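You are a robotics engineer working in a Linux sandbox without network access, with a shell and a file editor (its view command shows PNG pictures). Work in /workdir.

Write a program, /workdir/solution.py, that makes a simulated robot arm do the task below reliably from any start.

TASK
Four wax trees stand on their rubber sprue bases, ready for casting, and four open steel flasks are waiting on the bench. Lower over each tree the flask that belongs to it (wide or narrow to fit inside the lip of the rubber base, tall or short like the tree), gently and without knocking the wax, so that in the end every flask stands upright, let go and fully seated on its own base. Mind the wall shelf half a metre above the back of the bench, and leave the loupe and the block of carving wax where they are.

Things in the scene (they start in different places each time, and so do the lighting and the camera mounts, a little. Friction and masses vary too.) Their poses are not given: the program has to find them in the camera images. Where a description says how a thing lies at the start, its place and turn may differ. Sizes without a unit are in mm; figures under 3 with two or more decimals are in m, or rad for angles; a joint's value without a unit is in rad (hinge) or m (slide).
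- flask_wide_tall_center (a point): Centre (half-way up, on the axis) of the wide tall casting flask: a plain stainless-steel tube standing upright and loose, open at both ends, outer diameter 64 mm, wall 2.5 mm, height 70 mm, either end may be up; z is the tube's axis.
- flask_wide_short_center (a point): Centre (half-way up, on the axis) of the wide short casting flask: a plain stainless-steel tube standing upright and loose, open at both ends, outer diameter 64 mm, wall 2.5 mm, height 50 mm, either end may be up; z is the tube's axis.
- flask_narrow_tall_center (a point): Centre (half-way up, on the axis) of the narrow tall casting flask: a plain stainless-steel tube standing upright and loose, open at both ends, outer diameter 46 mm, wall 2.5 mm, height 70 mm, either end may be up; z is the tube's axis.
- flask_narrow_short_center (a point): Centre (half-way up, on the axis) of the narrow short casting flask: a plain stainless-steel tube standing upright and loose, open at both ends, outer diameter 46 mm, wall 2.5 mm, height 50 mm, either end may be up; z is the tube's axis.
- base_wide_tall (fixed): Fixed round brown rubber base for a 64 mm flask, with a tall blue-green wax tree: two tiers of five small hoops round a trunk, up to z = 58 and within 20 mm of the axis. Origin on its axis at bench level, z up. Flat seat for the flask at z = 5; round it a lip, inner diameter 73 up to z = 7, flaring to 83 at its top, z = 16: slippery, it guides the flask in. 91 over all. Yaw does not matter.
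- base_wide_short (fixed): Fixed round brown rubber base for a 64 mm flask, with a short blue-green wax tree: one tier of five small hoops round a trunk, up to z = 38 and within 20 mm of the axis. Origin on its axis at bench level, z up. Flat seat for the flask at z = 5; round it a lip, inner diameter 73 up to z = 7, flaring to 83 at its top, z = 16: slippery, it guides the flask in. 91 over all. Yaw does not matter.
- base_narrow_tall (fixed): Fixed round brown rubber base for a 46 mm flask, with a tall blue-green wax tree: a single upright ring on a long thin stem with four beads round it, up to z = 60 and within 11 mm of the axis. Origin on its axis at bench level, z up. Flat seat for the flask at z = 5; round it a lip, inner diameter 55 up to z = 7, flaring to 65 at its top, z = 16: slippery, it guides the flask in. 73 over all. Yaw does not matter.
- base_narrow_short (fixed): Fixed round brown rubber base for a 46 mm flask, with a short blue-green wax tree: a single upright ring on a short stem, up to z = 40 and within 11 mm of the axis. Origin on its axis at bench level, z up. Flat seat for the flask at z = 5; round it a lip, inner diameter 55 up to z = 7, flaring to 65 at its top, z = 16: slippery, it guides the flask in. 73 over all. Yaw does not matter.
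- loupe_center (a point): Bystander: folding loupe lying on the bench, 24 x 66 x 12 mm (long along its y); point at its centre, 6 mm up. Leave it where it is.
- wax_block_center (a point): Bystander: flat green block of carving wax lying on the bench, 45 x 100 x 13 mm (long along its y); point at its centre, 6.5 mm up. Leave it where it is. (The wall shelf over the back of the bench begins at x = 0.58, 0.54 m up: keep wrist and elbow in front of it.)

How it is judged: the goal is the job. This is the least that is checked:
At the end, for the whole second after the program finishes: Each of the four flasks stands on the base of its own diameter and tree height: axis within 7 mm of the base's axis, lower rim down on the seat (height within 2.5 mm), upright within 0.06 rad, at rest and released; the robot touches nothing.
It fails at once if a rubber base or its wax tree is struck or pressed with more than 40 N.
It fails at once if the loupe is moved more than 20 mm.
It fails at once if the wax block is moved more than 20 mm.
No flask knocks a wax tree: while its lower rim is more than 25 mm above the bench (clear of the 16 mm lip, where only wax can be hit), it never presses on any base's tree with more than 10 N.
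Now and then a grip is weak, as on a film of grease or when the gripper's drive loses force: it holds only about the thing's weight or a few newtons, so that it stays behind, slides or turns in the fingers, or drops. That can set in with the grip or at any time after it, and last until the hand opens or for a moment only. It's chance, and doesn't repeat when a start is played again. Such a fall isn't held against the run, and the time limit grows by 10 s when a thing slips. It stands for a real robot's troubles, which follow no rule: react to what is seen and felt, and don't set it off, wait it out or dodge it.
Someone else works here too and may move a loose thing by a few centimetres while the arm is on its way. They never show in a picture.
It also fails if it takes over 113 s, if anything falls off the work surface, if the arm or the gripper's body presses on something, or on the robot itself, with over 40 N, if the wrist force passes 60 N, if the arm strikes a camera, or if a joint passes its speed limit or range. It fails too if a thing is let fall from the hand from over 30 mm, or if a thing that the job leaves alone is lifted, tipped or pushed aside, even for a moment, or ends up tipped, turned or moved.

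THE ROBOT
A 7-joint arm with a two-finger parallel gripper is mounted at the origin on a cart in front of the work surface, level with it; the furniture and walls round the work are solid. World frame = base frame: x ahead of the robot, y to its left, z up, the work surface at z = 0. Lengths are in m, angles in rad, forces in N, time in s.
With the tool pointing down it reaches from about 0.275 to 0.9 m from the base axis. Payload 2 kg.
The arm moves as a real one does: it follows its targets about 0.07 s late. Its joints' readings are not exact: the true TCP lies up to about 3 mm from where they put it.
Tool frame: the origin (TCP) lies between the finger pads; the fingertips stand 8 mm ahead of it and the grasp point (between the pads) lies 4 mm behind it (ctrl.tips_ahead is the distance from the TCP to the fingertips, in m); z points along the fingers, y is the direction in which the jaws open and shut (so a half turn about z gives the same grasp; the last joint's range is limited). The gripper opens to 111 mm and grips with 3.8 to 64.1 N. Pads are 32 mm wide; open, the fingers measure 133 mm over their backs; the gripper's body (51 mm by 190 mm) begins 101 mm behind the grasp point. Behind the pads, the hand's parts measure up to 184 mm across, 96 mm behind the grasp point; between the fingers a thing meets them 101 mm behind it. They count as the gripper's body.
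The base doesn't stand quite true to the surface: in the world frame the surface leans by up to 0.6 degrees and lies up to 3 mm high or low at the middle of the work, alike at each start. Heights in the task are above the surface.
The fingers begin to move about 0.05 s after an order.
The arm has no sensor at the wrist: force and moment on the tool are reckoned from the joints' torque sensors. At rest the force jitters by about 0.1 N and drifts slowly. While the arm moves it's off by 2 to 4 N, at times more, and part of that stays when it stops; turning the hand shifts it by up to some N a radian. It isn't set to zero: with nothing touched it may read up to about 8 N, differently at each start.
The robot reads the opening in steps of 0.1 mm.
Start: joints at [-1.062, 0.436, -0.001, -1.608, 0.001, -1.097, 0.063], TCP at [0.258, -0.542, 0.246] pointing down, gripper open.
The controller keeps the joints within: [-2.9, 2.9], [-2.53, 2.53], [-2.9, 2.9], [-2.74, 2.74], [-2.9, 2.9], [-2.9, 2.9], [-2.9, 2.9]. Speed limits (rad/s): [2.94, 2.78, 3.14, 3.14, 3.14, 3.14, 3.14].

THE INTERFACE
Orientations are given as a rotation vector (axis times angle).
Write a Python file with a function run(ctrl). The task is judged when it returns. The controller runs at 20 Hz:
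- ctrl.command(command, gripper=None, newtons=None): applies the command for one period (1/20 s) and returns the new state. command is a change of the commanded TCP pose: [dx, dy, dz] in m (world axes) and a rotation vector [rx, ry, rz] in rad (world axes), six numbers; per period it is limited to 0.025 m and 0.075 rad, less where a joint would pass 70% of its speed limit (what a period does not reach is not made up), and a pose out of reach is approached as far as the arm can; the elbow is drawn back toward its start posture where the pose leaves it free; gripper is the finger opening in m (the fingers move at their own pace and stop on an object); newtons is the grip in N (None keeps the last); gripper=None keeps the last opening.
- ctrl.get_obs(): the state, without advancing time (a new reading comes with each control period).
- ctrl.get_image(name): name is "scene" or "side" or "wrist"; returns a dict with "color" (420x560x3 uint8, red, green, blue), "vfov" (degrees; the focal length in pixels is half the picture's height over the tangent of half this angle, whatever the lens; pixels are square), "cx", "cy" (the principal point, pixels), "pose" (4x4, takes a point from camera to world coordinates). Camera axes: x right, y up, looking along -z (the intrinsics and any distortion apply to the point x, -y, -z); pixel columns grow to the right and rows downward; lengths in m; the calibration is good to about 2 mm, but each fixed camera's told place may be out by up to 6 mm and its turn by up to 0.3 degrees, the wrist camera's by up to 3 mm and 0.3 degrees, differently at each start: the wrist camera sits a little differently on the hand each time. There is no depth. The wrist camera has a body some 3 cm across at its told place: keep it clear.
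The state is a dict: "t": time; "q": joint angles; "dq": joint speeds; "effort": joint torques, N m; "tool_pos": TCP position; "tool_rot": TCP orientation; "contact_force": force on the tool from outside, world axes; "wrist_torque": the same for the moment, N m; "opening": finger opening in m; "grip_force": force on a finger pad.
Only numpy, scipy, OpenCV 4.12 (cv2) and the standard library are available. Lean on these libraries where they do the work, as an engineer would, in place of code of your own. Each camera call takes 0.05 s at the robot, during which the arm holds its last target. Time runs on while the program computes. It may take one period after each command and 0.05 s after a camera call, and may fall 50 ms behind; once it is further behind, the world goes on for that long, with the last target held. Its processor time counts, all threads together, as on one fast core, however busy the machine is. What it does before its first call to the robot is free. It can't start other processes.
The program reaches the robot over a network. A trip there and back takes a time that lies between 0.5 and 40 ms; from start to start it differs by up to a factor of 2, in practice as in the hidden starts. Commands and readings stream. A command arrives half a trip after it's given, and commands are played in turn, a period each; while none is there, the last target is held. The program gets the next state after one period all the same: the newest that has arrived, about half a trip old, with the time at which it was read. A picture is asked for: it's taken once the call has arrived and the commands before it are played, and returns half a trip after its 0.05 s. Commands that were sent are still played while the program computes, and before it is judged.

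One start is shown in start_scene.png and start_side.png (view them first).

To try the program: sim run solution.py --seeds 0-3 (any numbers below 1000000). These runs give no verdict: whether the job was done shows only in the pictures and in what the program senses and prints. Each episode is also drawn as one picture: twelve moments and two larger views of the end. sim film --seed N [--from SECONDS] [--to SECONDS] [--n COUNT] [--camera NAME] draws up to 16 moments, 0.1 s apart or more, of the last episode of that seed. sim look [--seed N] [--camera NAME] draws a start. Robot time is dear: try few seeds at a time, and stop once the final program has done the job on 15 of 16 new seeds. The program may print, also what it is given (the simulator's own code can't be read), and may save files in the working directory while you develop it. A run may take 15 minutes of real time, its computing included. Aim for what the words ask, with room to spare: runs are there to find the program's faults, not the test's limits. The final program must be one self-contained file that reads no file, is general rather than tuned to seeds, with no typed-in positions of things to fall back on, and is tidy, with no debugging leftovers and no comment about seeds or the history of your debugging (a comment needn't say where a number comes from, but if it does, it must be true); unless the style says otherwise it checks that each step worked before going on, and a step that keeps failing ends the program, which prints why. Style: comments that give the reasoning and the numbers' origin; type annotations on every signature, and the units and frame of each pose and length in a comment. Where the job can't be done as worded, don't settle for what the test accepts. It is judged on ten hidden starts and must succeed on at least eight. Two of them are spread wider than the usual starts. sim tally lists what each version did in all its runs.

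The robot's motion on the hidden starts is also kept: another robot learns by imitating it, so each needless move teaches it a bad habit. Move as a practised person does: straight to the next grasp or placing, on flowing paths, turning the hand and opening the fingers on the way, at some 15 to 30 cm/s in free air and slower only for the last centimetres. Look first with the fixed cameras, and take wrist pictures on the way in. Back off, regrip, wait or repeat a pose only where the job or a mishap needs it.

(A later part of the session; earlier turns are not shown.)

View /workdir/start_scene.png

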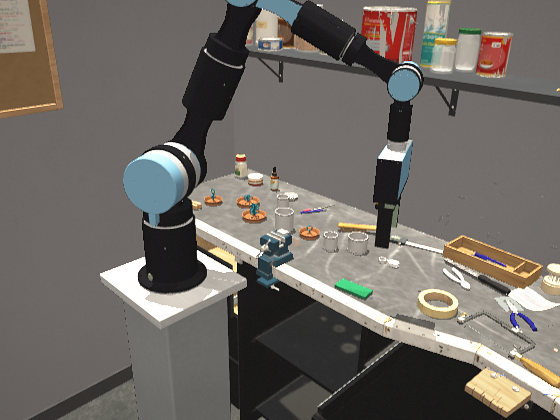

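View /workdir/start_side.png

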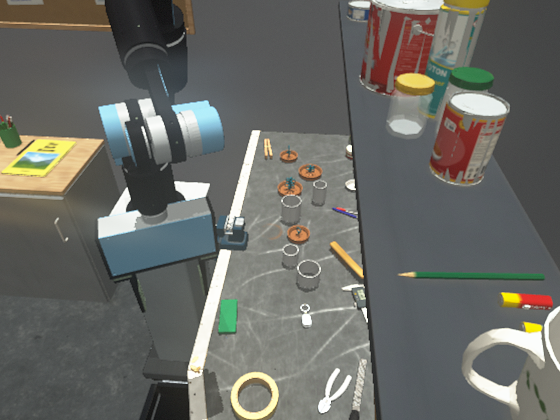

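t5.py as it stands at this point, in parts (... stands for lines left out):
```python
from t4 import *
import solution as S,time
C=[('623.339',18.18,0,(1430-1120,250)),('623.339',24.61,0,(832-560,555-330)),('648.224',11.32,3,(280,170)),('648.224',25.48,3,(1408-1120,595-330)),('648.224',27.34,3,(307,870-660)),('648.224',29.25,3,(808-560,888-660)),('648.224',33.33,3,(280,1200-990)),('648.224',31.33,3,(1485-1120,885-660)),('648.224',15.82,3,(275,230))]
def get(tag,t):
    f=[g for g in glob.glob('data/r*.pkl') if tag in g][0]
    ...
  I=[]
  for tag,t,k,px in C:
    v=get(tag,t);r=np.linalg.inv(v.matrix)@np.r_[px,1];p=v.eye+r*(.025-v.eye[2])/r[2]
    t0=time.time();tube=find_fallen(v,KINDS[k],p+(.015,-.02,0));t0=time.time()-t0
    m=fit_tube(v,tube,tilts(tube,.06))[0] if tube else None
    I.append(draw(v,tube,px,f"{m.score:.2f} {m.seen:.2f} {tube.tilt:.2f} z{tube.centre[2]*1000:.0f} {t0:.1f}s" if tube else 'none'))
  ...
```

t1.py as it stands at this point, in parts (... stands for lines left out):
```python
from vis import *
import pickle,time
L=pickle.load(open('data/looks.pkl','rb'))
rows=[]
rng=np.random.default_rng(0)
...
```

```bash
cd /workdir; python3 - <<'E'
s=open('solution.py').read()
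def rep(a,b):
    global s
    assert s.count(a)==1,(s.count(a),a)
    s=s.replace(a,b)
def cut(a,b,new):
    global s
    i=s.index(a);j=s.index(b,i);s=s[:i]+new+s[j:]

rep("PAD_HALF_WIDTH = 0.016\n","PAD_HALF_WIDTH = 0.016\nMAX_OPENING = 0.111\n")
rep('''AREA_X, AREA_Y = (0.27, 0.59), (-0.56, 0.58)
''','''AREA_X, AREA_Y = (0.27, 0.59), (-0.60, 0.56)
''')
rep("SHELF_X, SHELF_Z = 0.58, 0.54\n","""SHELF_X, SHELF_Z = 0.58, 0.54
# Where the TCP may travel (x, y in m). The forearm meets the shelf at x = 0.64, the wrist the side wall at y = 0.545.
TRAVEL_MIN, TRAVEL_MAX = np.array([0.28, -0.62]), np.array([0.585, 0.525])
""")
rep("        self.tool = np.eye(4)  # tool to world when a wrist picture was taken\n","        self.tool = np.eye(4)  # tool to world when a wrist picture was taken\n        self.sharp = True  # False if taken at speed, when a long exposure may smear thin edges\n")

cut("def tube_edges(","def base_outline(",'''def tube_edges(tube: Tube, eye: Array, count: int) -> Edges:
    """The edges of a flask that a camera at `eye` (m) sees, with `count` points to a full circle."""
    radius, height, bore = tube.kind.radius, tube.kind.height, tube.kind.radius - WALL
    to_eye = eye - tube.centre
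    axis = tube.axis if to_eye @ tube.axis > 0 else -tube.axis
    half, rise = axis * height / 2, to_eye @ axis
    aside = to_eye - rise * axis
    distance = np.linalg.norm(aside)
    slant = distance / np.hypot(distance, rise)  # 0 seen end on, 1 seen from the side
    out = spokes(axis, to_eye, count)
    facing = out @ aside > radius
    open_end = np.full(count, rise - height / 2 > 0.3 * distance)  # wide enough to show its two edges apart
    # The far end's inner edge shows where its line of sight leaves through the near opening.
    leaving = bore * out + (aside - bore * out) * height / (rise + height / 2)
    arcs = [(half, radius, open_end | (facing != (rise > height / 2))), (half, bore, open_end),
            (-half, radius, facing), (-half, bore, open_end & (np.linalg.norm(leaving, axis=1) < bore - 0.001))]
    if slant > 0.9 and distance < 0.5:  # a dark line 4.5 mm from each end tells a lying flask's length from its width
        arcs += [(sign * (half - 0.0045 * axis), radius, facing) for sign in (-1, 1)]
    around = np.cross(axis, out)
    across = np.abs(around @ unit(to_eye)) < 0.9  # elsewhere the points would crowd together in the picture
    points = [tube.centre + end + r * out[seen & across] for end, r, seen in arcs]
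    tangents = [around[seen & across] for _, _, seen in arcs]
    if distance > 1.5 * radius:  # the two flanks, with points as dense in the picture as on the rims
        steps = max(2, int(count * height / (2 * np.pi * radius) * slant))
        along = ((np.arange(steps)[:, None] + 0.5) / steps * 2 - 1) * half
        cos = radius / distance
        for sin in np.sqrt(1 - cos ** 2) * np.array([-1, 1]):
            points.append(tube.centre + along + cos * (cos * aside + sin * np.cross(axis, aside)))
            tangents.append(np.tile(axis, (steps, 1)))
    return np.vstack(points), np.vstack(tangents)


''')
cut("def flask_score(","def base_score(",'''def flask_score(view: View, edge_field: Array, tube: Tube, feet: Array, count: int = 16) -> Array:
    """How much the picture looks like this flask, posed about the origin, moved to each of `feet`
    (m, close together): its edges are there, and no colour between them."""
    middle = feet.mean(0)
    tube = Tube(tube.kind, tube.centre + middle, tube.axis)
    edges = tube_edges(tube, view.eye, count)
    body = tube.centre + 0.7 * (edges[0][::3] - tube.centre)
    tinted = sample(view.coloured, view.project_copies(body - middle, feet)).mean(1)
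    return edge_support(view, edge_field, edges, middle, feet) - 0.6 * tinted


''')
cut("def score_maps(","@dataclass(frozen=True)\nclass Match",'''def score_map(scorer: Callable[[Array], Array], places: Array) -> Array:
    """Scores over a grid of places (m), in strips within which a thing looks alike to a fixed camera."""
    return np.vstack([scorer(strip.reshape(-1, 3)).reshape(strip.shape[:2]) for strip in np.array_split(places, 10)])


''')
rep("from functools import cached_property","from functools import cached_property, partial")
rep('''    return Tube(kind, foot + UP * kind.height / 2, UP)
''','''    return Tube(kind, foot + UP * kind.height / 2, UP)


def resting(kind: Kind, tilt: float) -> list[Tube]:
    """A flask over the origin, touching the bench at this tilt (rad), in headings some 15 degrees apart."""
    height = kind.height / 2 * np.cos(tilt) + kind.radius * np.sin(tilt)
    headings = np.arange(0, np.pi if tilt > 1.5 else 2 * np.pi, 0.26 / max(np.sin(tilt), 0.01))
    return [Tube(kind, height * UP, Rotation.from_euler("ZY", [heading, tilt]).apply(UP)) for heading in headings]
''')
cut("def is_flask(","def find_standing(",'''def is_flask(match: Match) -> bool:
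    """Flasks score about 0.6 to 0.8. Other things stay under 0.5, unless only part of them is seen."""
    return match.seen > 0.5 and match.score > 0.5 + 0.25 * (1 - match.seen)


''')
rep("-0.010 < tube.foot[2] < 0.010 + SEAT","-0.009 < tube.foot[2] < 0.009 + SEAT")
cut("def find_fallen(","def find_held(",'''def find_fallen(view: View, kind: Kind, around: Array) -> Tube | None:
    """A dropped flask within 0.13 m of `around` (m), however it stands, leans or lies."""
    edge_field = cv2.GaussianBlur(view.edge_field, (0, 0), 1.5) * view.clear[..., None]
    tiles = grid((-0.12, 0.13), (-0.12, 0.13), 0.04) + (*around[:2], 0.003)  # it may rest on a seat or a lip
    tiles = tiles[(sample(view.clear, view.project(tiles)) > 0) & (apart(tiles, around) < 0.13)]
    cell = grid((-0.0195, 0.02), (-0.0195, 0.02), 0.003).reshape(-1, 3)
    guesses = []
    for tilt in np.linspace(0, np.pi / 2, 6):
        for tube, tile in itertools.product(resting(kind, tilt), tiles):
            score = flask_score(view, edge_field, tube, tile + cell, 24)
            guesses.append((score.max(), Tube(kind, tube.centre + tile + cell[score.argmax()], tube.axis)))
    guesses.sort(key=lambda item: -item[0])
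    fits = []
    for _, guess in guesses[:25]:
        _, tube = fit_tube(view, guess, tilts(guess, 0.15))
        match, tube = fit_tube(view, tube, tilts(tube, 0.06))
        lowest = tube.centre[2] - resting(kind, tube.tilt)[0].centre[2]
        if is_flask(match) and -0.010 < lowest < LIP_TOP + 0.006 and tube.centre[0] < AREA_X[1]:
            fits.append((match.score, Tube(kind, tube.centre, tube.axis * np.copysign(1, tube.axis[2]))))
    return max(fits, key=lambda fit: fit[0])[1] if fits else None


''')

cut("@dataclass\nclass Base:","    def measure(self",'''@dataclass
class Base:
    """A rubber base and the evidence on it so far."""

    width: Kind  # either kind of its width
    guess: Array  # m, its foot according to the fixed cameras
    foot: Array  # m, on its axis at bench level
    measured: bool = False  # by the wrist camera
    levels: list[tuple[float, float]] = field(default_factory=list)  # (bench height in m, weight)
    votes: list[tuple[float, float]] = field(default_factory=list)  # (-1 for a short tree to 1 for a tall one, weight)

    @property
    def tallness(self) -> float:
        return sum(vote * weight for vote, weight in self.votes) / (0.05 + sum(weight for _, weight in self.votes))

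    def judge_tree(self, view: View, foot: Array, error: float) -> None:
        """Votes on the tree of a base at `foot`, known to `error` (both m). Measured in the pictures:
        the wax's centroid is 26 mm up on a short tree and 37 mm on a tall one, and seen from the side a
        short tree covers under half the area, the dividing line being 550 mm2 if wide and 190 if narrow."""
        low, high = view.project(np.array([foot + 0.008 * UP, foot + TREE_TOP * UP]))
        distance = np.linalg.norm(view.eye - foot)
        scale = view.focal / distance  # pixels per m
        region = np.zeros(view.wax.shape, np.uint8)
        girth = int(2 * self.width.tree_radius * scale) + 3
        cv2.line(region, np.rint(low).astype(int), np.rint(high).astype(int), 1, girth)
        pixels = cv2.findNonZero(region)
        if pixels is None:
            return
        wax = pixels[sample(view.wax, pixels) > 0]
        in_sight = sample(view.clear, np.linspace(low, high, 8)[None]).min() > 0.5
        if len(wax) < 3 or not in_sight:
            return
        height = 0.008 + (TREE_TOP - 0.008) * (wax.mean(0) - low) @ (high - low) / ((high - low) @ (high - low))
        if not 0.021 < height < 0.046:  # something hides part of the tree, or another one shows behind it
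            return
        slant = apart(view.eye, foot) / distance  # from straight above, height doesn't show
        weight = (slant * 0.001 / error) ** 2
        self.votes.append((float(np.clip((height - 0.0315) / 0.005, -1, 1)), weight))
        if distance > 0.8:
            area = len(wax) / scale ** 2 / (550e-6 if self.width.radius > 0.03 else 190e-6)
            self.votes.append((float(np.clip(np.log(area) / 0.4, -1, 1)), weight))

''')
rep('''    @property
    def tall(self)''','''    @property
    def tree_radius(self) -> float:
        """How far the wax reaches from the axis (m): 20 mm on a wide base, 11 on a narrow one."""
        return self.radius - 0.012

    @property
    def tall(self)''')
rep("        self.measure_tree(view, foot, 0.001)","        if match.seen > 0.9:\n            self.judge_tree(view, foot, 0.001 if view.sharp else 0.002)")

cut("class Bench:","# -------------------------------------------------------------------",'''class Bench:
    """Where the bases and flasks are: guessed from the fixed cameras, confirmed by the wrist camera."""

    def __init__(self, views: Sequence[View]) -> None:
        self.first_views = views
        self.places = places = grid(AREA_X, AREA_Y, GRID_STEP)
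        bases = [np.array([score_map(partial(base_score, view, kind), places) for kind in KINDS[::2]])
                 for view in views]
        flasks = [np.array([score_map(partial(flask_score, view, view.edge_field, resting(kind, 0)[0]), places)
                            for kind in KINDS]) for view in views]

        # The cameras' mount errors shift their maps by up to 2 cm each; the bases bring them into line.
        first, second = (np.maximum(maps.max(0), 0) ** 2 for maps in bases)
        slack = 12  # grid cells
        overlap = cv2.matchTemplate(np.pad(first, slack), second, cv2.TM_CCORR)
        offset = np.array(cv2.minMaxLoc(overlap)[3]) - slack
        self.moves = (-(offset // 2), offset - offset // 2)  # for each camera, grid cells in x and y

        feet = best_layout(self.fuse(bases)[[0, 0, 1, 1]], places, 0.06)
        self.bases = [Base(kind, foot, foot) for kind, foot in zip(KINDS, feet)]
        for (i, base), (view, maps, move) in itertools.product(enumerate(self.bases), zip(views, bases, self.moves)):
            _, foot = best_near(maps[i // 2], places, base.foot[:2] - move * GRID_STEP, 0.01)
            base.judge_tree(view, foot, 0.004)
        # One cell of slack between the cameras; the plain scores keep the peaks sharp.
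        self.likely = self.fuse(ndimage.maximum_filter(maps, (1, 3, 3)) for maps in flasks) + 0.1 * self.fuse(flasks)
        self.searched = np.zeros(places.shape[:2], bool)  # cells where no flask still to be found can be
        for base in self.bases:
            self.rule_out(base.foot)
        self.bias = np.zeros(3)  # m, what the wrist camera finds the fixed cameras' guesses to be short of
        self.flasks: dict[Kind, Tube] = {}  # seen by the wrist camera
        self.seated: dict[Kind, Base] = {}
        self.dropped: dict[Kind, Array] = {}  # where (m) each was last known; it may no longer be upright

    def fuse(self, both: Iterable[Array]) -> Array:
        """Joins the two cameras' score maps, leaning to the better one: a thing may be hidden from the other."""
        a, b = (ndimage.shift(maps, (0, dy, dx), order=0) for maps, (dx, dy) in zip(both, self.moves))
        return 0.7 * np.maximum(a, b) + 0.3 * np.minimum(a, b)

    def rule_out(self, place: Array) -> None:
        """No flask still to be found stands at `place` (m)."""
        self.searched |= apart(self.places, place) < 0.055

    def base(self, kind: Kind) -> Base:
        """Of the free bases of its width, the one with the taller or the shorter tree."""
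        if kind in self.seated:
            return self.seated[kind]
        free = [base for base in self.bases
                if base.width.radius == kind.radius and all(base is not taken for taken in self.seated.values())]
        return sorted(free, key=lambda base: base.tallness)[-1 if kind.tall else 0]

    def sites(self) -> dict[Kind, Array]:
        """The flasks' places (m): as last seen, or else the likeliest one not yet searched."""
        sites = {kind: tube.centre for kind, tube in self.flasks.items()}
        missing = [kind for kind in KINDS if kind not in sites and kind not in self.dropped]
        if missing:
            maps = self.likely[[KINDS.index(kind) for kind in missing]] - self.searched
            sites.update(zip(missing, best_layout(maps, self.places, 0.05) + self.bias))
        return self.dropped | sites

    def obstacles(self, skip: Kind) -> Array:
        """Upright cylinders, rows (x, y, radius, top) in m, that the hand must miss when it takes flask `skip`."""
        rows = [(*VISE_XY, VISE_RADIUS, VISE_TOP)]
        rows += [(*site[:2], kind.radius, kind.height + SEAT) for kind, site in self.sites().items() if kind != skip]
        for base in self.bases:
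            rows += [(*base.foot[:2], base.width.base_radius, LIP_TOP),
                     (*base.foot[:2], base.width.tree_radius, TREE_TOP)]
        return np.array(rows)

    def update(self, view: View, held: Tube | None = None) -> dict[Kind, Tube]:
        """Takes in a wrist picture and returns the loose, standing flasks found in it. `held` is the
        flask between the fingers (world frame), if any."""
        if held:
            view.hide_tube(held)
        tubes = {}
        for tube in find_standing(view):
            rivals = [kind for kind, other in self.flasks.items() if apart(other.centre, tube.centre) < 0.035]
            if (held and tube.kind == held.kind) or any(kind in self.seated for kind in (tube.kind, *rivals)):
                continue
            for kind in rivals:
                del self.flasks[kind]
            tubes[tube.kind] = self.flasks[tube.kind] = tube
            self.rule_out(tube.centre)
        if view.sharp:  # plain view is 60 pixels, a flask's radius and a guess's error, from whatever hides
            room = cv2.distanceTransform(np.pad(view.clear.astype(np.uint8), 1), cv2.DIST_L2, 3)[1:-1, 1:-1]
            self.searched |= sample(room, view.project(self.places + 0.06 * UP)) > 60

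        clear = view.clear.copy()
        for tube in self.flasks.values():
            if held is None or tube.kind != held.kind:
                view.hide_tube(tube)
        for base in self.bases:
            if all(base is not taken for taken in self.seated.values()):
                base.measure(view)
        view.clear = clear
        if errors := [base.foot - base.guess for base in self.bases if base.measured]:
            self.bias = np.mean(errors, axis=0)
        for base in self.bases:
            if not base.measured:
                base.foot = base.guess + self.bias
        return tubes

    def check_seated(self, tube: Tube) -> bool:
        """Notes whether a flask, just seen and let go, stands on its seat. The lip leaves it 4.5 mm
        of play; one caught on the lip would lean by 0.17 rad or more, or stand 11 mm too high."""
        base = self.base(tube.kind)
        offset = tube.top - base.foot - (SEAT + tube.kind.height) * UP
        self.flasks[tube.kind] = tube
        if np.hypot(*offset[:2]) < 0.0065 and offset[2] < 0.009 and tube.tilt < UPRIGHT:
            self.seated[tube.kind] = base
            self.dropped.pop(tube.kind, None)
        return tube.kind in self.seated

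    def lose(self, kind: Kind, near: Array) -> None:
        """Notes that a flask is somewhere about `near` (m), in any attitude."""
        self.flasks.pop(kind, None)
        self.dropped[kind] = near

    def find_dropped(self, view: View, kind: Kind) -> Tube | None:
        """Looks for a dropped flask in a wrist picture taken at rest."""
        self.flasks.pop(kind, None)
        tube = self.update(view).get(kind)
        if tube:
            match, tube = fit_tube(view, tube, tilts(tube, 0.15))
            if match.score > 0.6:
                return tube
        for other in self.flasks.values():
            if other.kind != kind:
                view.hide_tube(other)
        return find_fallen(view, kind, self.dropped[kind]) or tube

    def trace_dropped(self, views: Sequence[View], kind: Kind, tried: Sequence[Array]) -> None:
        """Guesses from new fixed pictures where a flask has rolled to: where its edges have appeared
        since the start, away from the other flasks and from the places `tried` (m), the nearer the likelier."""
        maps = []
        for view, first in zip(views, self.first_views):
            new_edges = (view.edge_field - first.edge_field) * view.clear[..., None]
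            scores = [score_map(partial(flask_score, view, new_edges, tube), self.places)
                      for tube in resting(kind, 0) + resting(kind, np.pi / 2)]
            maps.append(ndimage.maximum_filter(np.max(scores, axis=0), 3)[None])
        score = self.fuse(maps)[0] - 0.3 * apart(self.places, tried[0])
        for place in [*tried, *(site for other, site in self.sites().items() if other != kind)]:
            score -= apart(self.places + self.bias, place) < 0.045
        self.dropped[kind] = peaks(score, self.places, 1, 0.0)[0][1] + self.bias


''')
rep('''        view.hide_hand(self.state["opening"])
        return view
''','''        view.hide_hand(self.state["opening"])
        view.sharp = apart(self.pose, self.state["tool_pos"]) < 0.004  # the lag of a hand at 6 cm/s
        return view

    def fixed_views(self) -> list[View]:
        """Pictures from the two fixed cameras, with the hand up to the wrist marked as in the way."""
        views = [View(self.ctrl.get_image(name)) for name in FIXED_CAMERAS]
        for view in views:
            view.tool[:3, :3], view.tool[:3, 3] = hand_rotation(self.pose).as_matrix(), self.pose[:3]
            view.hide_box((-0.03, 0.03), (-0.075, 0.075), (-0.1, 0.015))
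            view.hide_box((-0.05, 0.05), (-0.11, 0.11), (-0.4, -0.09))
        return views
''')
cut("    def hide_hand(","    @cached_property",'''    def hide_box(self, *sides: Sequence[float]) -> None:
        """Hides a box given by its x, y and z ranges in the tool frame (m)."""
        self.hide(np.array(list(itertools.product(*sides))) @ self.tool[:3, :3].T + self.tool[:3, 3])

    def hide_hand(self, opening: float) -> None:
        """Hides the gripper's body and fingers in a wrist picture, with a little to spare."""
        self.hide_box((-0.021, 0.021), (-0.1, 0.1), (-0.15, -0.1))
        finger = opening / 2 + np.array([-0.001, FINGER_THICKNESS + 0.003])
        for side in (-1, 1):
            self.hide_box((-0.018, 0.018), side * finger, (-0.1, TIPS_AHEAD + 0.001))

''')
rep("PERIOD = 0.05  # s, the controller runs at 20 Hz\n","PERIOD = 0.05  # s, the controller runs at 20 Hz\nFIXED_CAMERAS = (\"side\", \"scene\")\n")
rep('for name in ("side", "scene")]','for name in FIXED_CAMERAS]')
rep('''    return np.minimum(np.maximum(beside, above).min((1, 2)), 2 * points[..., 2].min(1))''','''    # The body also keeps above the bystanders, and above the tools and jars at the back of the bench.
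    floor = np.where(points[..., 0] > SHELF_X, 0.09, 0.02) * (parts[:, 2] < -0.09)
    return np.minimum(np.maximum(beside, above).min((1, 2)), 2 * (points[..., 2] - floor).min(1))''')
rep('''            & (np.hypot(wrist[:, 0], wrist[:, 1]) > 0.28)
''','''            & (np.hypot(wrist[:, 0], wrist[:, 1]) > 0.28) & (wrist[:, 1] < TRAVEL_MAX[1])
            & (np.abs(poses[:, 3] - np.arctan2(wrist[:, 1], wrist[:, 0])) < 2.3)  # the last joint's range
''')

cut("def best_pose(","def run(ctrl",'''class Job:
    """Fetches and seats the flasks one by one."""

    def __init__(self, ctrl: Any) -> None:
        views = [View(ctrl.get_image(name)) for name in FIXED_CAMERAS]
        self.arm = Arm(ctrl)
        self.bench = Bench(views)
        self.bench.update(self.arm.first_view)
        self.held: Tube | None = None  # tool frame
        self.sound = self.arm.state  # the readings when the grip was last known to hold
        self.spots: list[Array] = []  # m, where flasks were taken from the bench: clear of bystanders

    def say(self, text: str) -> None:
        print(f"{self.arm.state['t']:5.1f} s  {text}")

    # ---- planning

    def next_kind(self, todo: Sequence[Kind]) -> Kind:
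        """The first flask of the order with the shortest empty runs; a dropped one is dealt with at once."""
        sites = self.bench.sites()

        def empty_runs(order: Sequence[Kind]) -> float:
            starts = [self.arm.pose, *(self.bench.base(kind).foot for kind in order)]
            return sum(float(apart(start, sites[kind])) for start, kind in zip(starts, order))

        return next(iter(self.bench.dropped), None) or min(itertools.permutations(todo), key=empty_runs)[0]

    def yaws(self) -> Array:
        """The yaws (rad) to choose from with the hand upright; all are within the last joint's range."""
        return np.r_[self.arm.goal[3], np.linspace(-1.6, 1.6, 33)]

    def best_pose(self, kind: Kind, poses: Array, dislike: Array | float = 0.0) -> Array:
        """Of these hand poses, one with 12 mm of room if there is any, and then the one nearest the
        present pose and to yaw 0, where the wrist camera sees along the bench."""
        present = self.arm.goal
        room = hand_room(poses, open_gap(kind), self.bench.obstacles(kind))
        fits = np.ones(len(poses), bool)
        if np.abs(poses[:, 4]).max() > UPRIGHT:  # leaning swings the wrist about: check the way there too
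            way = np.array([present + share * (poses - present) for share in (0.33, 0.67, 1.0)])
            way[..., 2] = CARRY_Z
            fits = np.all([arm_fits(stage) for stage in (*way, poses)], axis=0)
        cost = (np.abs(poses[:, 3] - present[3]) + 1.5 * np.maximum(np.abs(poses[:, 3]) - 0.3, 0)
                + 5 * apart(poses, present) + 400 * np.maximum(0.012 - room, 0) + dislike + 100 * ~fits)
        best = cost.argmin()
        if room[best] < -0.002 or not fits[best]:
            raise Mishap(f"there is no room for the hand at the {kind.name} flask")
        return poses[best]

    def grasp_pose(self, tube: Tube) -> Array:
        """Hand pose for taking a flask. For a leaning or lying one the jaws' axis is level and across
        it, and the hand leans part of the way with it, so that tipping the hand over stands it up."""
        kind = tube.kind
        if tube.tilt < UPRIGHT:
            point = tube.foot + kind.grasp_height * tube.axis
            return self.best_pose(kind, np.array([(*point, yaw, 0) for yaw in self.yaws()]))
        poses, dislike = [], []
        for axis in (tube.axis, -tube.axis) if tube.tilt > 1.3 else (tube.axis,):  # either end may be up
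            tilt, side = np.arccos(axis[2]), np.copysign(1, axis[0])
            yaw = np.arctan2(side * axis[1], side * axis[0])
            leans = [lean for lean in tilt * np.array([0, 0.35, 0.5, 0.65, 1]) if max(lean, tilt - lean) < 1.1]
            for lean, along, up in itertools.product(leans, (-0.006, 0.0, 0.008), (0.0, 0.004, 0.008, 0.012)):
                point = tube.centre + (kind.grasp_height - kind.height / 2 + along) * axis + up * UP
                poses.append((*point, yaw, side * lean))
                dislike.append(3 * max(lean, 1.1 * (tilt - lean)) + 60 * (abs(along) + up))
        return self.best_pose(kind, np.array(poses), np.array(dislike))

    def placing_pose(self, feet: Sequence[Array]) -> Array:
        """Hand pose that stands the held flask upright with its lower rim at one of `feet` (m)."""
        held = self.held
        pitch = np.arctan2(-held.axis[0], -held.axis[2])
        pitch *= abs(pitch) > 0.04  # smaller readings are noise
        yaws = self.yaws() if abs(pitch) < 2 * UPRIGHT else np.linspace(-2.2, 2.2, 45)
        poses = np.array([(*foot, yaw, pitch) for foot in feet for yaw in yaws])
        poses[:, :3] -= hand_rotation(poses).apply(held.foot)
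        return self.best_pose(held.kind, poses)

    def steer(self, pose: Array, start: float | None = None, speed: float = SPEED, until: float = 0.0) -> float:
        """Bends the path so that it ends above `pose`, turned like it; returns the time of arrival."""
        arm = self.arm
        goal = arm.goal
        change = np.r_[np.clip(pose[:2], TRAVEL_MIN, TRAVEL_MAX), goal[2], pose[3:]] - goal
        if np.abs(change).max() < 1e-4:
            return max(arm.clock, until)
        stroke = arm.add(change, start, speed, until)
        if np.hypot(*change[:2]) > 0.05:
            times = np.arange(stroke.start, stroke.end, PERIOD)
            close = [t for t in times if apart(arm.at(t), VISE_XY) < VISE_RADIUS + 0.055]  # half the open hand
            if close and arm.at(close[-1])[2] < CARRY_Z + VISE_HOP:
                arm.rise(VISE_HOP, close[0] - 0.45)
                arm.rise(-VISE_HOP, close[-1])
        return stroke.end

    # ---- fetching

    def approach(self, kind: Kind) -> Tube:
        """Travels to above a flask, looking on the way. Returns it as just seen from close by,
        since someone may have moved it, with the last centimetres of the travel still to go."""
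        arm, bench = self.arm, self.bench

        def aim(start: float | None = None, until: float = 0.0) -> tuple[Array, float]:
            site = bench.sites()[kind]
            if kind in bench.flasks:
                return site, self.steer(self.grasp_pose(bench.flasks[kind]), start, until=until)
            return site, self.steer(np.r_[site[:2], 0, np.clip(arm.goal[3], -0.3, 0.3), 0], start, until=until)

        clear = arm.end - 0.1  # by then the fingers are above the flask they have just left
        site, arrival = aim(arm.end - 0.3)
        if arm.goal[2] > CARRY_Z + 0.001:  # from the start pose: come down on the way, and before the shelf
            in_front = [t for t in np.arange(arm.clock, arrival, PERIOD) if arm.at(t)[0] < SHELF_SAFE_X]
            arm.add(np.array([0, 0, EMPTY_Z - arm.goal[2], 0, 0]), until=max(in_front, default=0.0))
        arm.run_to(clear)
        for _ in range(MAX_LOOKS):
            arm.opening = open_gap(kind)
            # Look early if the place is only a guess, again while slowing down, and at rest if that was blurred.
            left = arrival - arm.clock
            arm.run_to(arrival - (0.95 if left > 1.3 and kind not in bench.flasks else 0.3 if left > 0.35 else 0.0))
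            view = arm.look()
            tubes = bench.update(view)
            if kind not in tubes:  # the fixed cameras may have mistaken which flask stands here
                kind = next((other for other, tube in tubes.items() if apart(tube.centre, site) < 0.04), kind)
            if kind not in tubes and view.sharp and apart(arm.pose, site) < 0.03:
                bench.flasks.pop(kind, None)
                bench.rule_out(site)
            site, arrival = aim(until=arrival)
            if kind in tubes and apart(arm.pose, site) < 0.06:
                return tubes[kind]
        raise Mishap(f"the {kind.name} flask was not found")

    def search(self, kind: Kind) -> Tube:
        """Finds a dropped flask. One that isn't upright may still roll, so it must be seen twice in one place."""
        arm, bench = self.arm, self.bench
        last, tried = None, []
        arm.run_to(arm.end)
        arm.opening = MAX_OPENING  # out of the camera's way
        for _ in range(MAX_LOOKS):
            # Seen best from 4 cm nearer the robot, where the fingers don't hide it.
            self.steer(np.r_[bench.dropped[kind][:2] - (0.04, 0), 0, np.clip(arm.goal[3], -0.3, 0.3), 0])
            arm.run_to(arm.end + 0.2)
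            tube = bench.find_dropped(arm.look(), kind)
            self.say(f"DBG search at {np.round(arm.pose, 3)}: {tube and (np.round(tube.centre, 3), np.round(tube.axis, 2))}")
            if tube is None:
                tried.append(bench.dropped[kind])
                bench.trace_dropped(arm.fixed_views(), kind, tried)
            else:
                at_rest = last and apart(tube.centre, last.centre) < 0.005 and abs(tube.axis @ last.axis) > 0.99
                if (tube.tilt < UPRIGHT or at_rest) and apart(tube.centre, arm.pose) < 0.12:
                    return tube
                bench.dropped[kind] = tube.centre
            last = tube
        raise Failure(f"the dropped {kind.name} flask was not found")

    def grasp(self, tube: Tube) -> None:
        """Comes down round a flask, closes the fingers and checks what they hold."""
        arm, bench, kind = self.arm, self.bench, tube.kind
        pose, arm.opening = self.grasp_pose(tube), open_gap(kind)
        self.steer(pose, until=arm.end)
        upright = tube.tilt < UPRIGHT
        down = arm.rise(pose[2] - arm.goal[2], arm.end - (0.3 if upright else 0.1), 0.16 if upright else 0.06)
        arm.run_to(down.start)
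        rest = arm.state["contact_force"][2]
        while arm.clock < down.end:
            arm.tick()
            if arm.state["contact_force"][2] - rest > 10:  # well above the reading's drift in motion
                arm.freeze()
                bench.lose(kind, tube.centre)
                raise Mishap(f"a finger touched down beside the {kind.name} flask")
        arm.opening, arm.force = 2 * kind.radius - 0.012, GRIP
        for _ in range(10):
            before = arm.state["opening"]
            arm.tick()
            if arm.state["grip_force"] > 0.6 * GRIP and before - arm.state["opening"] < 0.005:
                break
        view = arm.look()
        self.sound = arm.ctrl.get_obs()
        expected = tube.moved(np.linalg.inv(view.tool))
        held = find_held(view, expected) or expected
        # The opening tells wide from narrow, and the rim's height in the picture tall from short.
        if abs(self.sound["opening"] - 2 * kind.radius) > 0.004 or np.linalg.norm(held.top - expected.top) > 0.014:
            bench.lose(kind, tube.centre)
            raise Mishap(f"the fingers don't hold the {kind.name} flask as expected")
        self.held = held
        bench.dropped.pop(kind, None)
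        if upright and all(apart(tube.foot, base.foot) > base.width.base_radius + kind.radius for base in bench.bases):
            self.spots.append(tube.foot)
        self.say(f"DBG holding {kind.name} {np.round(self.held.foot * 1000, 1)} {np.round(self.held.axis, 3)} {self.sound['opening']:.4f} pose {np.round(pose, 3)}")

    # ---- carrying

    def sliding(self) -> bool:
        """A flask that starts to slide lets the pads close in by 1.5 to 2 mm."""
        return self.arm.state["opening"] < self.sound["opening"] - 0.001

    def feel_grip(self) -> None:
        if self.sliding() or self.arm.state["grip_force"] < 0.5 * self.sound["grip_force"]:
            raise Slip

    def look_carrying(self, slipped: bool = False) -> None:
        """Measures the flask in the hand, and what lies ahead."""
        view = self.arm.look()
        found = find_held(view, self.held, slipped)
        self.held = found or self.held
        self.bench.update(view, self.held.moved(view.tool))
        self.say(f"DBG  held {found is not None} {np.round(self.held.foot * 1000, 1)} {np.round(self.held.axis, 3)} base {np.round(self.bench.base(self.held.kind).foot * 1000, 1)}")

    def catch(self) -> None:
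        """Answers a slip: squeezes, stops and looks how the flask sits now."""
        arm, kind = self.arm, self.held.kind
        arm.watch, arm.force = None, FIRM_GRIP
        self.say(f"the {kind.name} flask is slipping")
        if apart(arm.at(arm.clock + PERIOD), arm.pose) > 0.003:
            arm.brake()
        else:
            arm.freeze()
        arm.run_to(arm.clock + 0.15)  # the hand settles and the squeeze builds up
        self.sound = arm.state
        if arm.state["opening"] < 2 * kind.radius - 0.008:
            self.held = None
            self.bench.lose(kind, arm.pose[:3])
            raise Mishap(f"the {kind.name} flask has left the fingers")
        self.look_carrying(slipped=True)

    def carry(self, speed: float) -> Array:
        """Lifts the flask and takes it to above its base; returns the hand pose that seats it."""
        arm, bench, kind = self.arm, self.bench, self.held.kind

        def seating() -> Array:
            return self.placing_pose([bench.base(kind).foot + SEAT * UP])

        pose = seating()
        if apart(arm.pose, pose) < 0.004 and bench.base(kind).measured:
            self.steer(pose)
            return pose
        lift = arm.rise(CARRY_Z - arm.goal[2], speed=speed)
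        arrival = self.steer(pose, lift.end - 0.4, speed)
        for _ in range(MAX_LOOKS):
            # An early look has the base and its tree in full view; from above, the flask hides half of it.
            left = arrival - arm.clock
            arm.run_to(arrival - (0.95 if left > 1.3 and not bench.base(kind).measured else 0.2 if left > 0.25 else 0))
            self.look_carrying()
            pose = seating()
            arrival = self.steer(pose, speed=speed, until=arrival)
            if bench.base(kind).measured and apart(arm.pose, pose) < 0.025:
                return pose
        raise Failure(f"the base for the {kind.name} flask was not found")

    def lower(self, pose: Array) -> bool:
        """Lowers the flask until it stands; the hand is expected at `pose` then, give or take 7 mm.
        If it meets something on the way, it is lifted and measured again, and the answer is False."""
        arm = self.arm
        down = arm.rise(min(0.0, pose[2] + 0.007 - arm.goal[2]), arm.end - 0.2, CAREFUL_SPEED)
        depth = arm.goal[2] - pose[2] + 0.008
        creep = Stroke(np.array([0, 0, -depth, 0, 0]), down.end - 0.2, max(depth / CREEP_SPEED, 0.1) + 0.1, 0.1)
        arm.strokes.append(creep)
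        forces = [arm.state["contact_force"]]
        while arm.clock < creep.end:
            landing = arm.pose[2] < pose[2] + 0.014
            if landing:
                arm.watch, arm.force = None, LIGHT_GRIP
            arm.tick()
            push = arm.state["contact_force"] - np.median(forces[-6:], axis=0)  # free of the reading's slow drift
            forces.append(arm.state["contact_force"])
            # A weak grip lets the flask slide before the push is felt; then the seat's height decides.
            if landing and (push[2] > 3.5 or (self.sliding() and arm.pose[2] < pose[2])):
                break
            if not landing and np.linalg.norm(push) > 7:
                self.say(f"the {self.held.kind.name} flask met something on the way down")
                arm.freeze()
                arm.run_to(arm.rise(CARRY_Z - arm.goal[2], speed=CAREFUL_SPEED).end)
                self.look_carrying(slipped=True)
                return False
        arm.stop()
        self.say(f"DBG  touch at {1000 * (arm.state['tool_pos'][2] - pose[2]):.1f} {np.round(push, 1)} maxpush {np.abs(np.diff(forces[:-1], axis=0)).max(initial=0):.1f}")
        return True

    def deliver(self) -> None:
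        """Takes the held flask to its seat. One that hangs askew, or that slips as it leaves the
        bench, is stood on a free spot instead, to be grasped afresh."""
        arm, kind, slipped = self.arm, self.held.kind, False
        for _ in range(MAX_TRIES):
            arm.watch = self.feel_grip
            try:
                if self.held.tilt > 2 * UPRIGHT:
                    others = self.bench.obstacles(kind)
                    free = [spot for spot in self.spots if np.all(apart(others, spot) > others[:, 2] + kind.radius)]
                    pose = self.placing_pose(free or self.spots)
                    self.steer(pose, arm.rise(CARRY_Z - arm.goal[2], speed=CAREFUL_SPEED).end - 0.2)
                elif slipped and self.spots and apart(arm.pose, self.spots[-1]) < 0.015:
                    pose = self.placing_pose(self.spots[-1:])
                    self.steer(pose)
                else:
                    pose = self.carry(CAREFUL_SPEED if slipped else SPEED)
                if self.lower(pose):
                    return
            except Slip:
                self.catch()
                slipped = True
        raise Failure(f"the {kind.name} flask could not be put down")

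    def release(self, kind: Kind) -> Tube | None:
        """Opens the fingers and returns the flask they held, if it is seen standing."""
        arm, held = self.arm, self.held
        arm.opening, self.held = open_gap(kind), None
        for _ in range(10):
            arm.tick()
            if arm.state["opening"] > arm.opening - JAW_MARGIN:
                break
        if held is None:
            return None
        view = arm.look()
        tube = held.moved(view.tool)
        match, tube = fit_tube(view, tube, tilts(tube, 0.06))
        self.say(f"DBG  released {match.score:.2f} {np.round(1000 * (tube.top - kind.height * UP - self.bench.base(kind).foot), 1)} {tube.tilt:.3f}")
        if match.score > 0.45 and tube.tilt < UPRIGHT:
            return tube
        self.bench.lose(kind, tube.centre)
        return None

    def run(self) -> None:
        arm, bench, tries = self.arm, self.bench, dict.fromkeys(KINDS, 0)
        between_fingers: Tube | None = None  # a flask that was put down to be grasped afresh
        while todo := [kind for kind in KINDS if kind not in bench.seated]:
            kind = between_fingers.kind if between_fingers else self.next_kind(todo)
            tries[kind] += 1
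            if tries[kind] > MAX_TRIES:
                raise Failure(f"the {kind.name} flask is not seated after {MAX_TRIES} tries")
            try:
                tube = between_fingers or (self.search(kind) if kind in bench.dropped else self.approach(kind))
                kind = tube.kind
                if not bench.check_seated(tube):  # a dropped flask may have fallen onto its seat
                    self.grasp(tube)
                    self.deliver()
            except Mishap as mishap:
                if self.held:
                    raise Failure(f"{mishap}, which is still in the hand") from mishap
                self.say(str(mishap))
                arm.brake()
            tube = self.release(kind)
            if tube:
                bench.check_seated(tube)
            if kind in bench.seated:
                self.say(f"the {kind.name} flask is seated")
            between_fingers = tube if kind not in bench.seated and abs(arm.pose[4]) < UPRIGHT else None
            if not between_fingers:
                arm.rise((CARRY_Z if bench.dropped or abs(arm.pose[4]) > UPRIGHT else EMPTY_Z) - arm.goal[2])
        arm.run_to(arm.end)


''')
rep('''    Job(ctrl).run()
''','''    job = Job(ctrl)
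    try:
        job.run()
    except Failure as failure:
        job.arm.watch = None
        job.arm.brake()
        job.say(f"giving up: {failure}")
''')
rep('''class Slip(Exception):''','''class Failure(Exception):
    """A step keeps failing; the program ends."""


class Slip(Exception):''')
open('solution.py','w').write(s)

s=open('t5.py').read()
s=s.replace("t0=time.time();tube=find_fallen","[v.hide_tube(x) for x in find_standing(v)];t0=time.time();tube=find_fallen").replace("('648.224',15.82,3,(275,230))","('623.339',16.23,0,(850-560,285))")
open('t5.py','w').write(s)
E
python3 t5.py
cat > t1.py <<'E'
from solution import *
import pickle,time
L=pickle.load(open('data/looks.pkl','rb'))
rows=[]
rng=np.random.default_rng(1)
for s in range(40):
    V=[]
    for n in ('side','scene'):
        sh=dict(L[n,s]);T=sh['pose'].copy();T[:3,3]+=rng.uniform(-.004,.004,3);T[:3,:3]=Rotation.from_rotvec(rng.uniform(-.003,.003,3)).as_matrix()@T[:3,:3];sh['pose']=T;V.append(View(sh))
    b=Bench(V);F=b.sites()
    print(s,np.round([b.base(k).tallness for k in KINDS],2),end=' | ' if s%2==0 else '\n')
    v=V[0]
    im=cv2.resize(v.rgb,None,fx=3,fy=3,interpolation=cv2.INTER_CUBIC)[...,::-1].copy()
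    off=np.r_[b.moves[0]*GRID_STEP,0]
    for k in KINDS:
        c=(0,0,255) if k.tall else (0,255,255)
        for q in v.project(tube_edges(standing(k,F[k]-off),v.eye,12)[0]): cv2.circle(im,tuple((q*3+1).astype(int)),2,c,-1)
        for q in v.project(base_outline(k.base_radius,b.base(k).foot-off,v.eye,16)[0]): cv2.circle(im,tuple((q*3+1).astype(int)),2,c,-1)
    im=np.rot90(im[115*3:375*3,235*3:350*3]).copy();im=cv2.resize(im,None,fx=.62,fy=.62,interpolation=cv2.INTER_AREA);cv2.putText(im,str(s),(2,15),0,.5,(0,0,255),2);rows.append(im)
cv2.imwrite(f'm1.png',np.vstack([np.hstack(rows[i:i+4]) for i in range(0,40,4)]))
E
python3 t1.py
```

View /workdir/m0.png

View /workdir/m1.png

```text
0 [ 0.8  -0.62  0.73 -0.71] | 1 [ 0.8  -0.06  0.79 -0.63]
2 [ 0.77 -0.49  0.78 -0.59] | 3 [ 0.55 -0.7   0.67 -0.68]
4 [ 0.8  -0.67  0.57 -0.43] | 5 [ 0.76 -0.46  0.65 -0.56]
6 [ 0.7  -0.53  0.78 -0.48] | 7 [ 0.78 -0.7   0.64 -0.75]
8 [ 0.63 -0.61  0.51 -0.54] | 9 [ 0.63 -0.72  0.79 -0.44]
10 [ 0.57 -0.65  0.24 -0.52] | 11 [ 0.79 -0.46  0.79 -0.5 ]
12 [ 0.54 -0.69  0.7  -0.26] | 13 [-0.05 -0.72  0.79 -0.54]
14 [ 0.61 -0.61  0.78 -0.57] | 15 [ 0.8  -0.65  0.65 -0.54]
16 [ 0.7  -0.6   0.78 -0.63] | 17 [ 0.75 -0.67  0.58 -0.64]
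18 [ 0.64 -0.65  0.79 -0.48] | 19 [ 0.79 -0.59  0.8  -0.57]
20 [ 0.78 -0.41 -0.17 -0.33] | 21 [ 0.8  -0.62  0.79 -0.69]
22 [ 0.63 -0.56  0.73 -0.54] | 23 [ 0.69 -0.59  0.79 -0.29]
24 [ 0.66 -0.44  0.64 -0.73] | 25 [ 0.72 -0.65  0.69 -0.69]
26 [ 0.71 -0.59  0.55 -0.54] | 27 [ 0.77 -0.64  0.8  -0.52]
28 [ 0.7  -0.65  0.58 -0.59] | 29 [ 0.64 -0.66  0.54 -0.32]
30 [ 0.75 -0.53  0.65 -0.52] | 31 [ 0.6  -0.78  0.79 -0.78]
32 [ 0.79 -0.72  0.73 -0.3 ] | 33 [ 0.79 -0.54  0.77 -0.45]
34 [ 0.74 -0.77  0.59 -0.67] | 35 [ 0.68 -0.72  0.75 -0.55]
36 [ 0.65 -0.59  0.66 -0.75] | 37 [ 0.68 -0.55  0.59 -0.66]
38 [ 0.61 -0.62  0.79 -0.69] | 39 [ 0.6  -0.57  0.39 -0.32]
```

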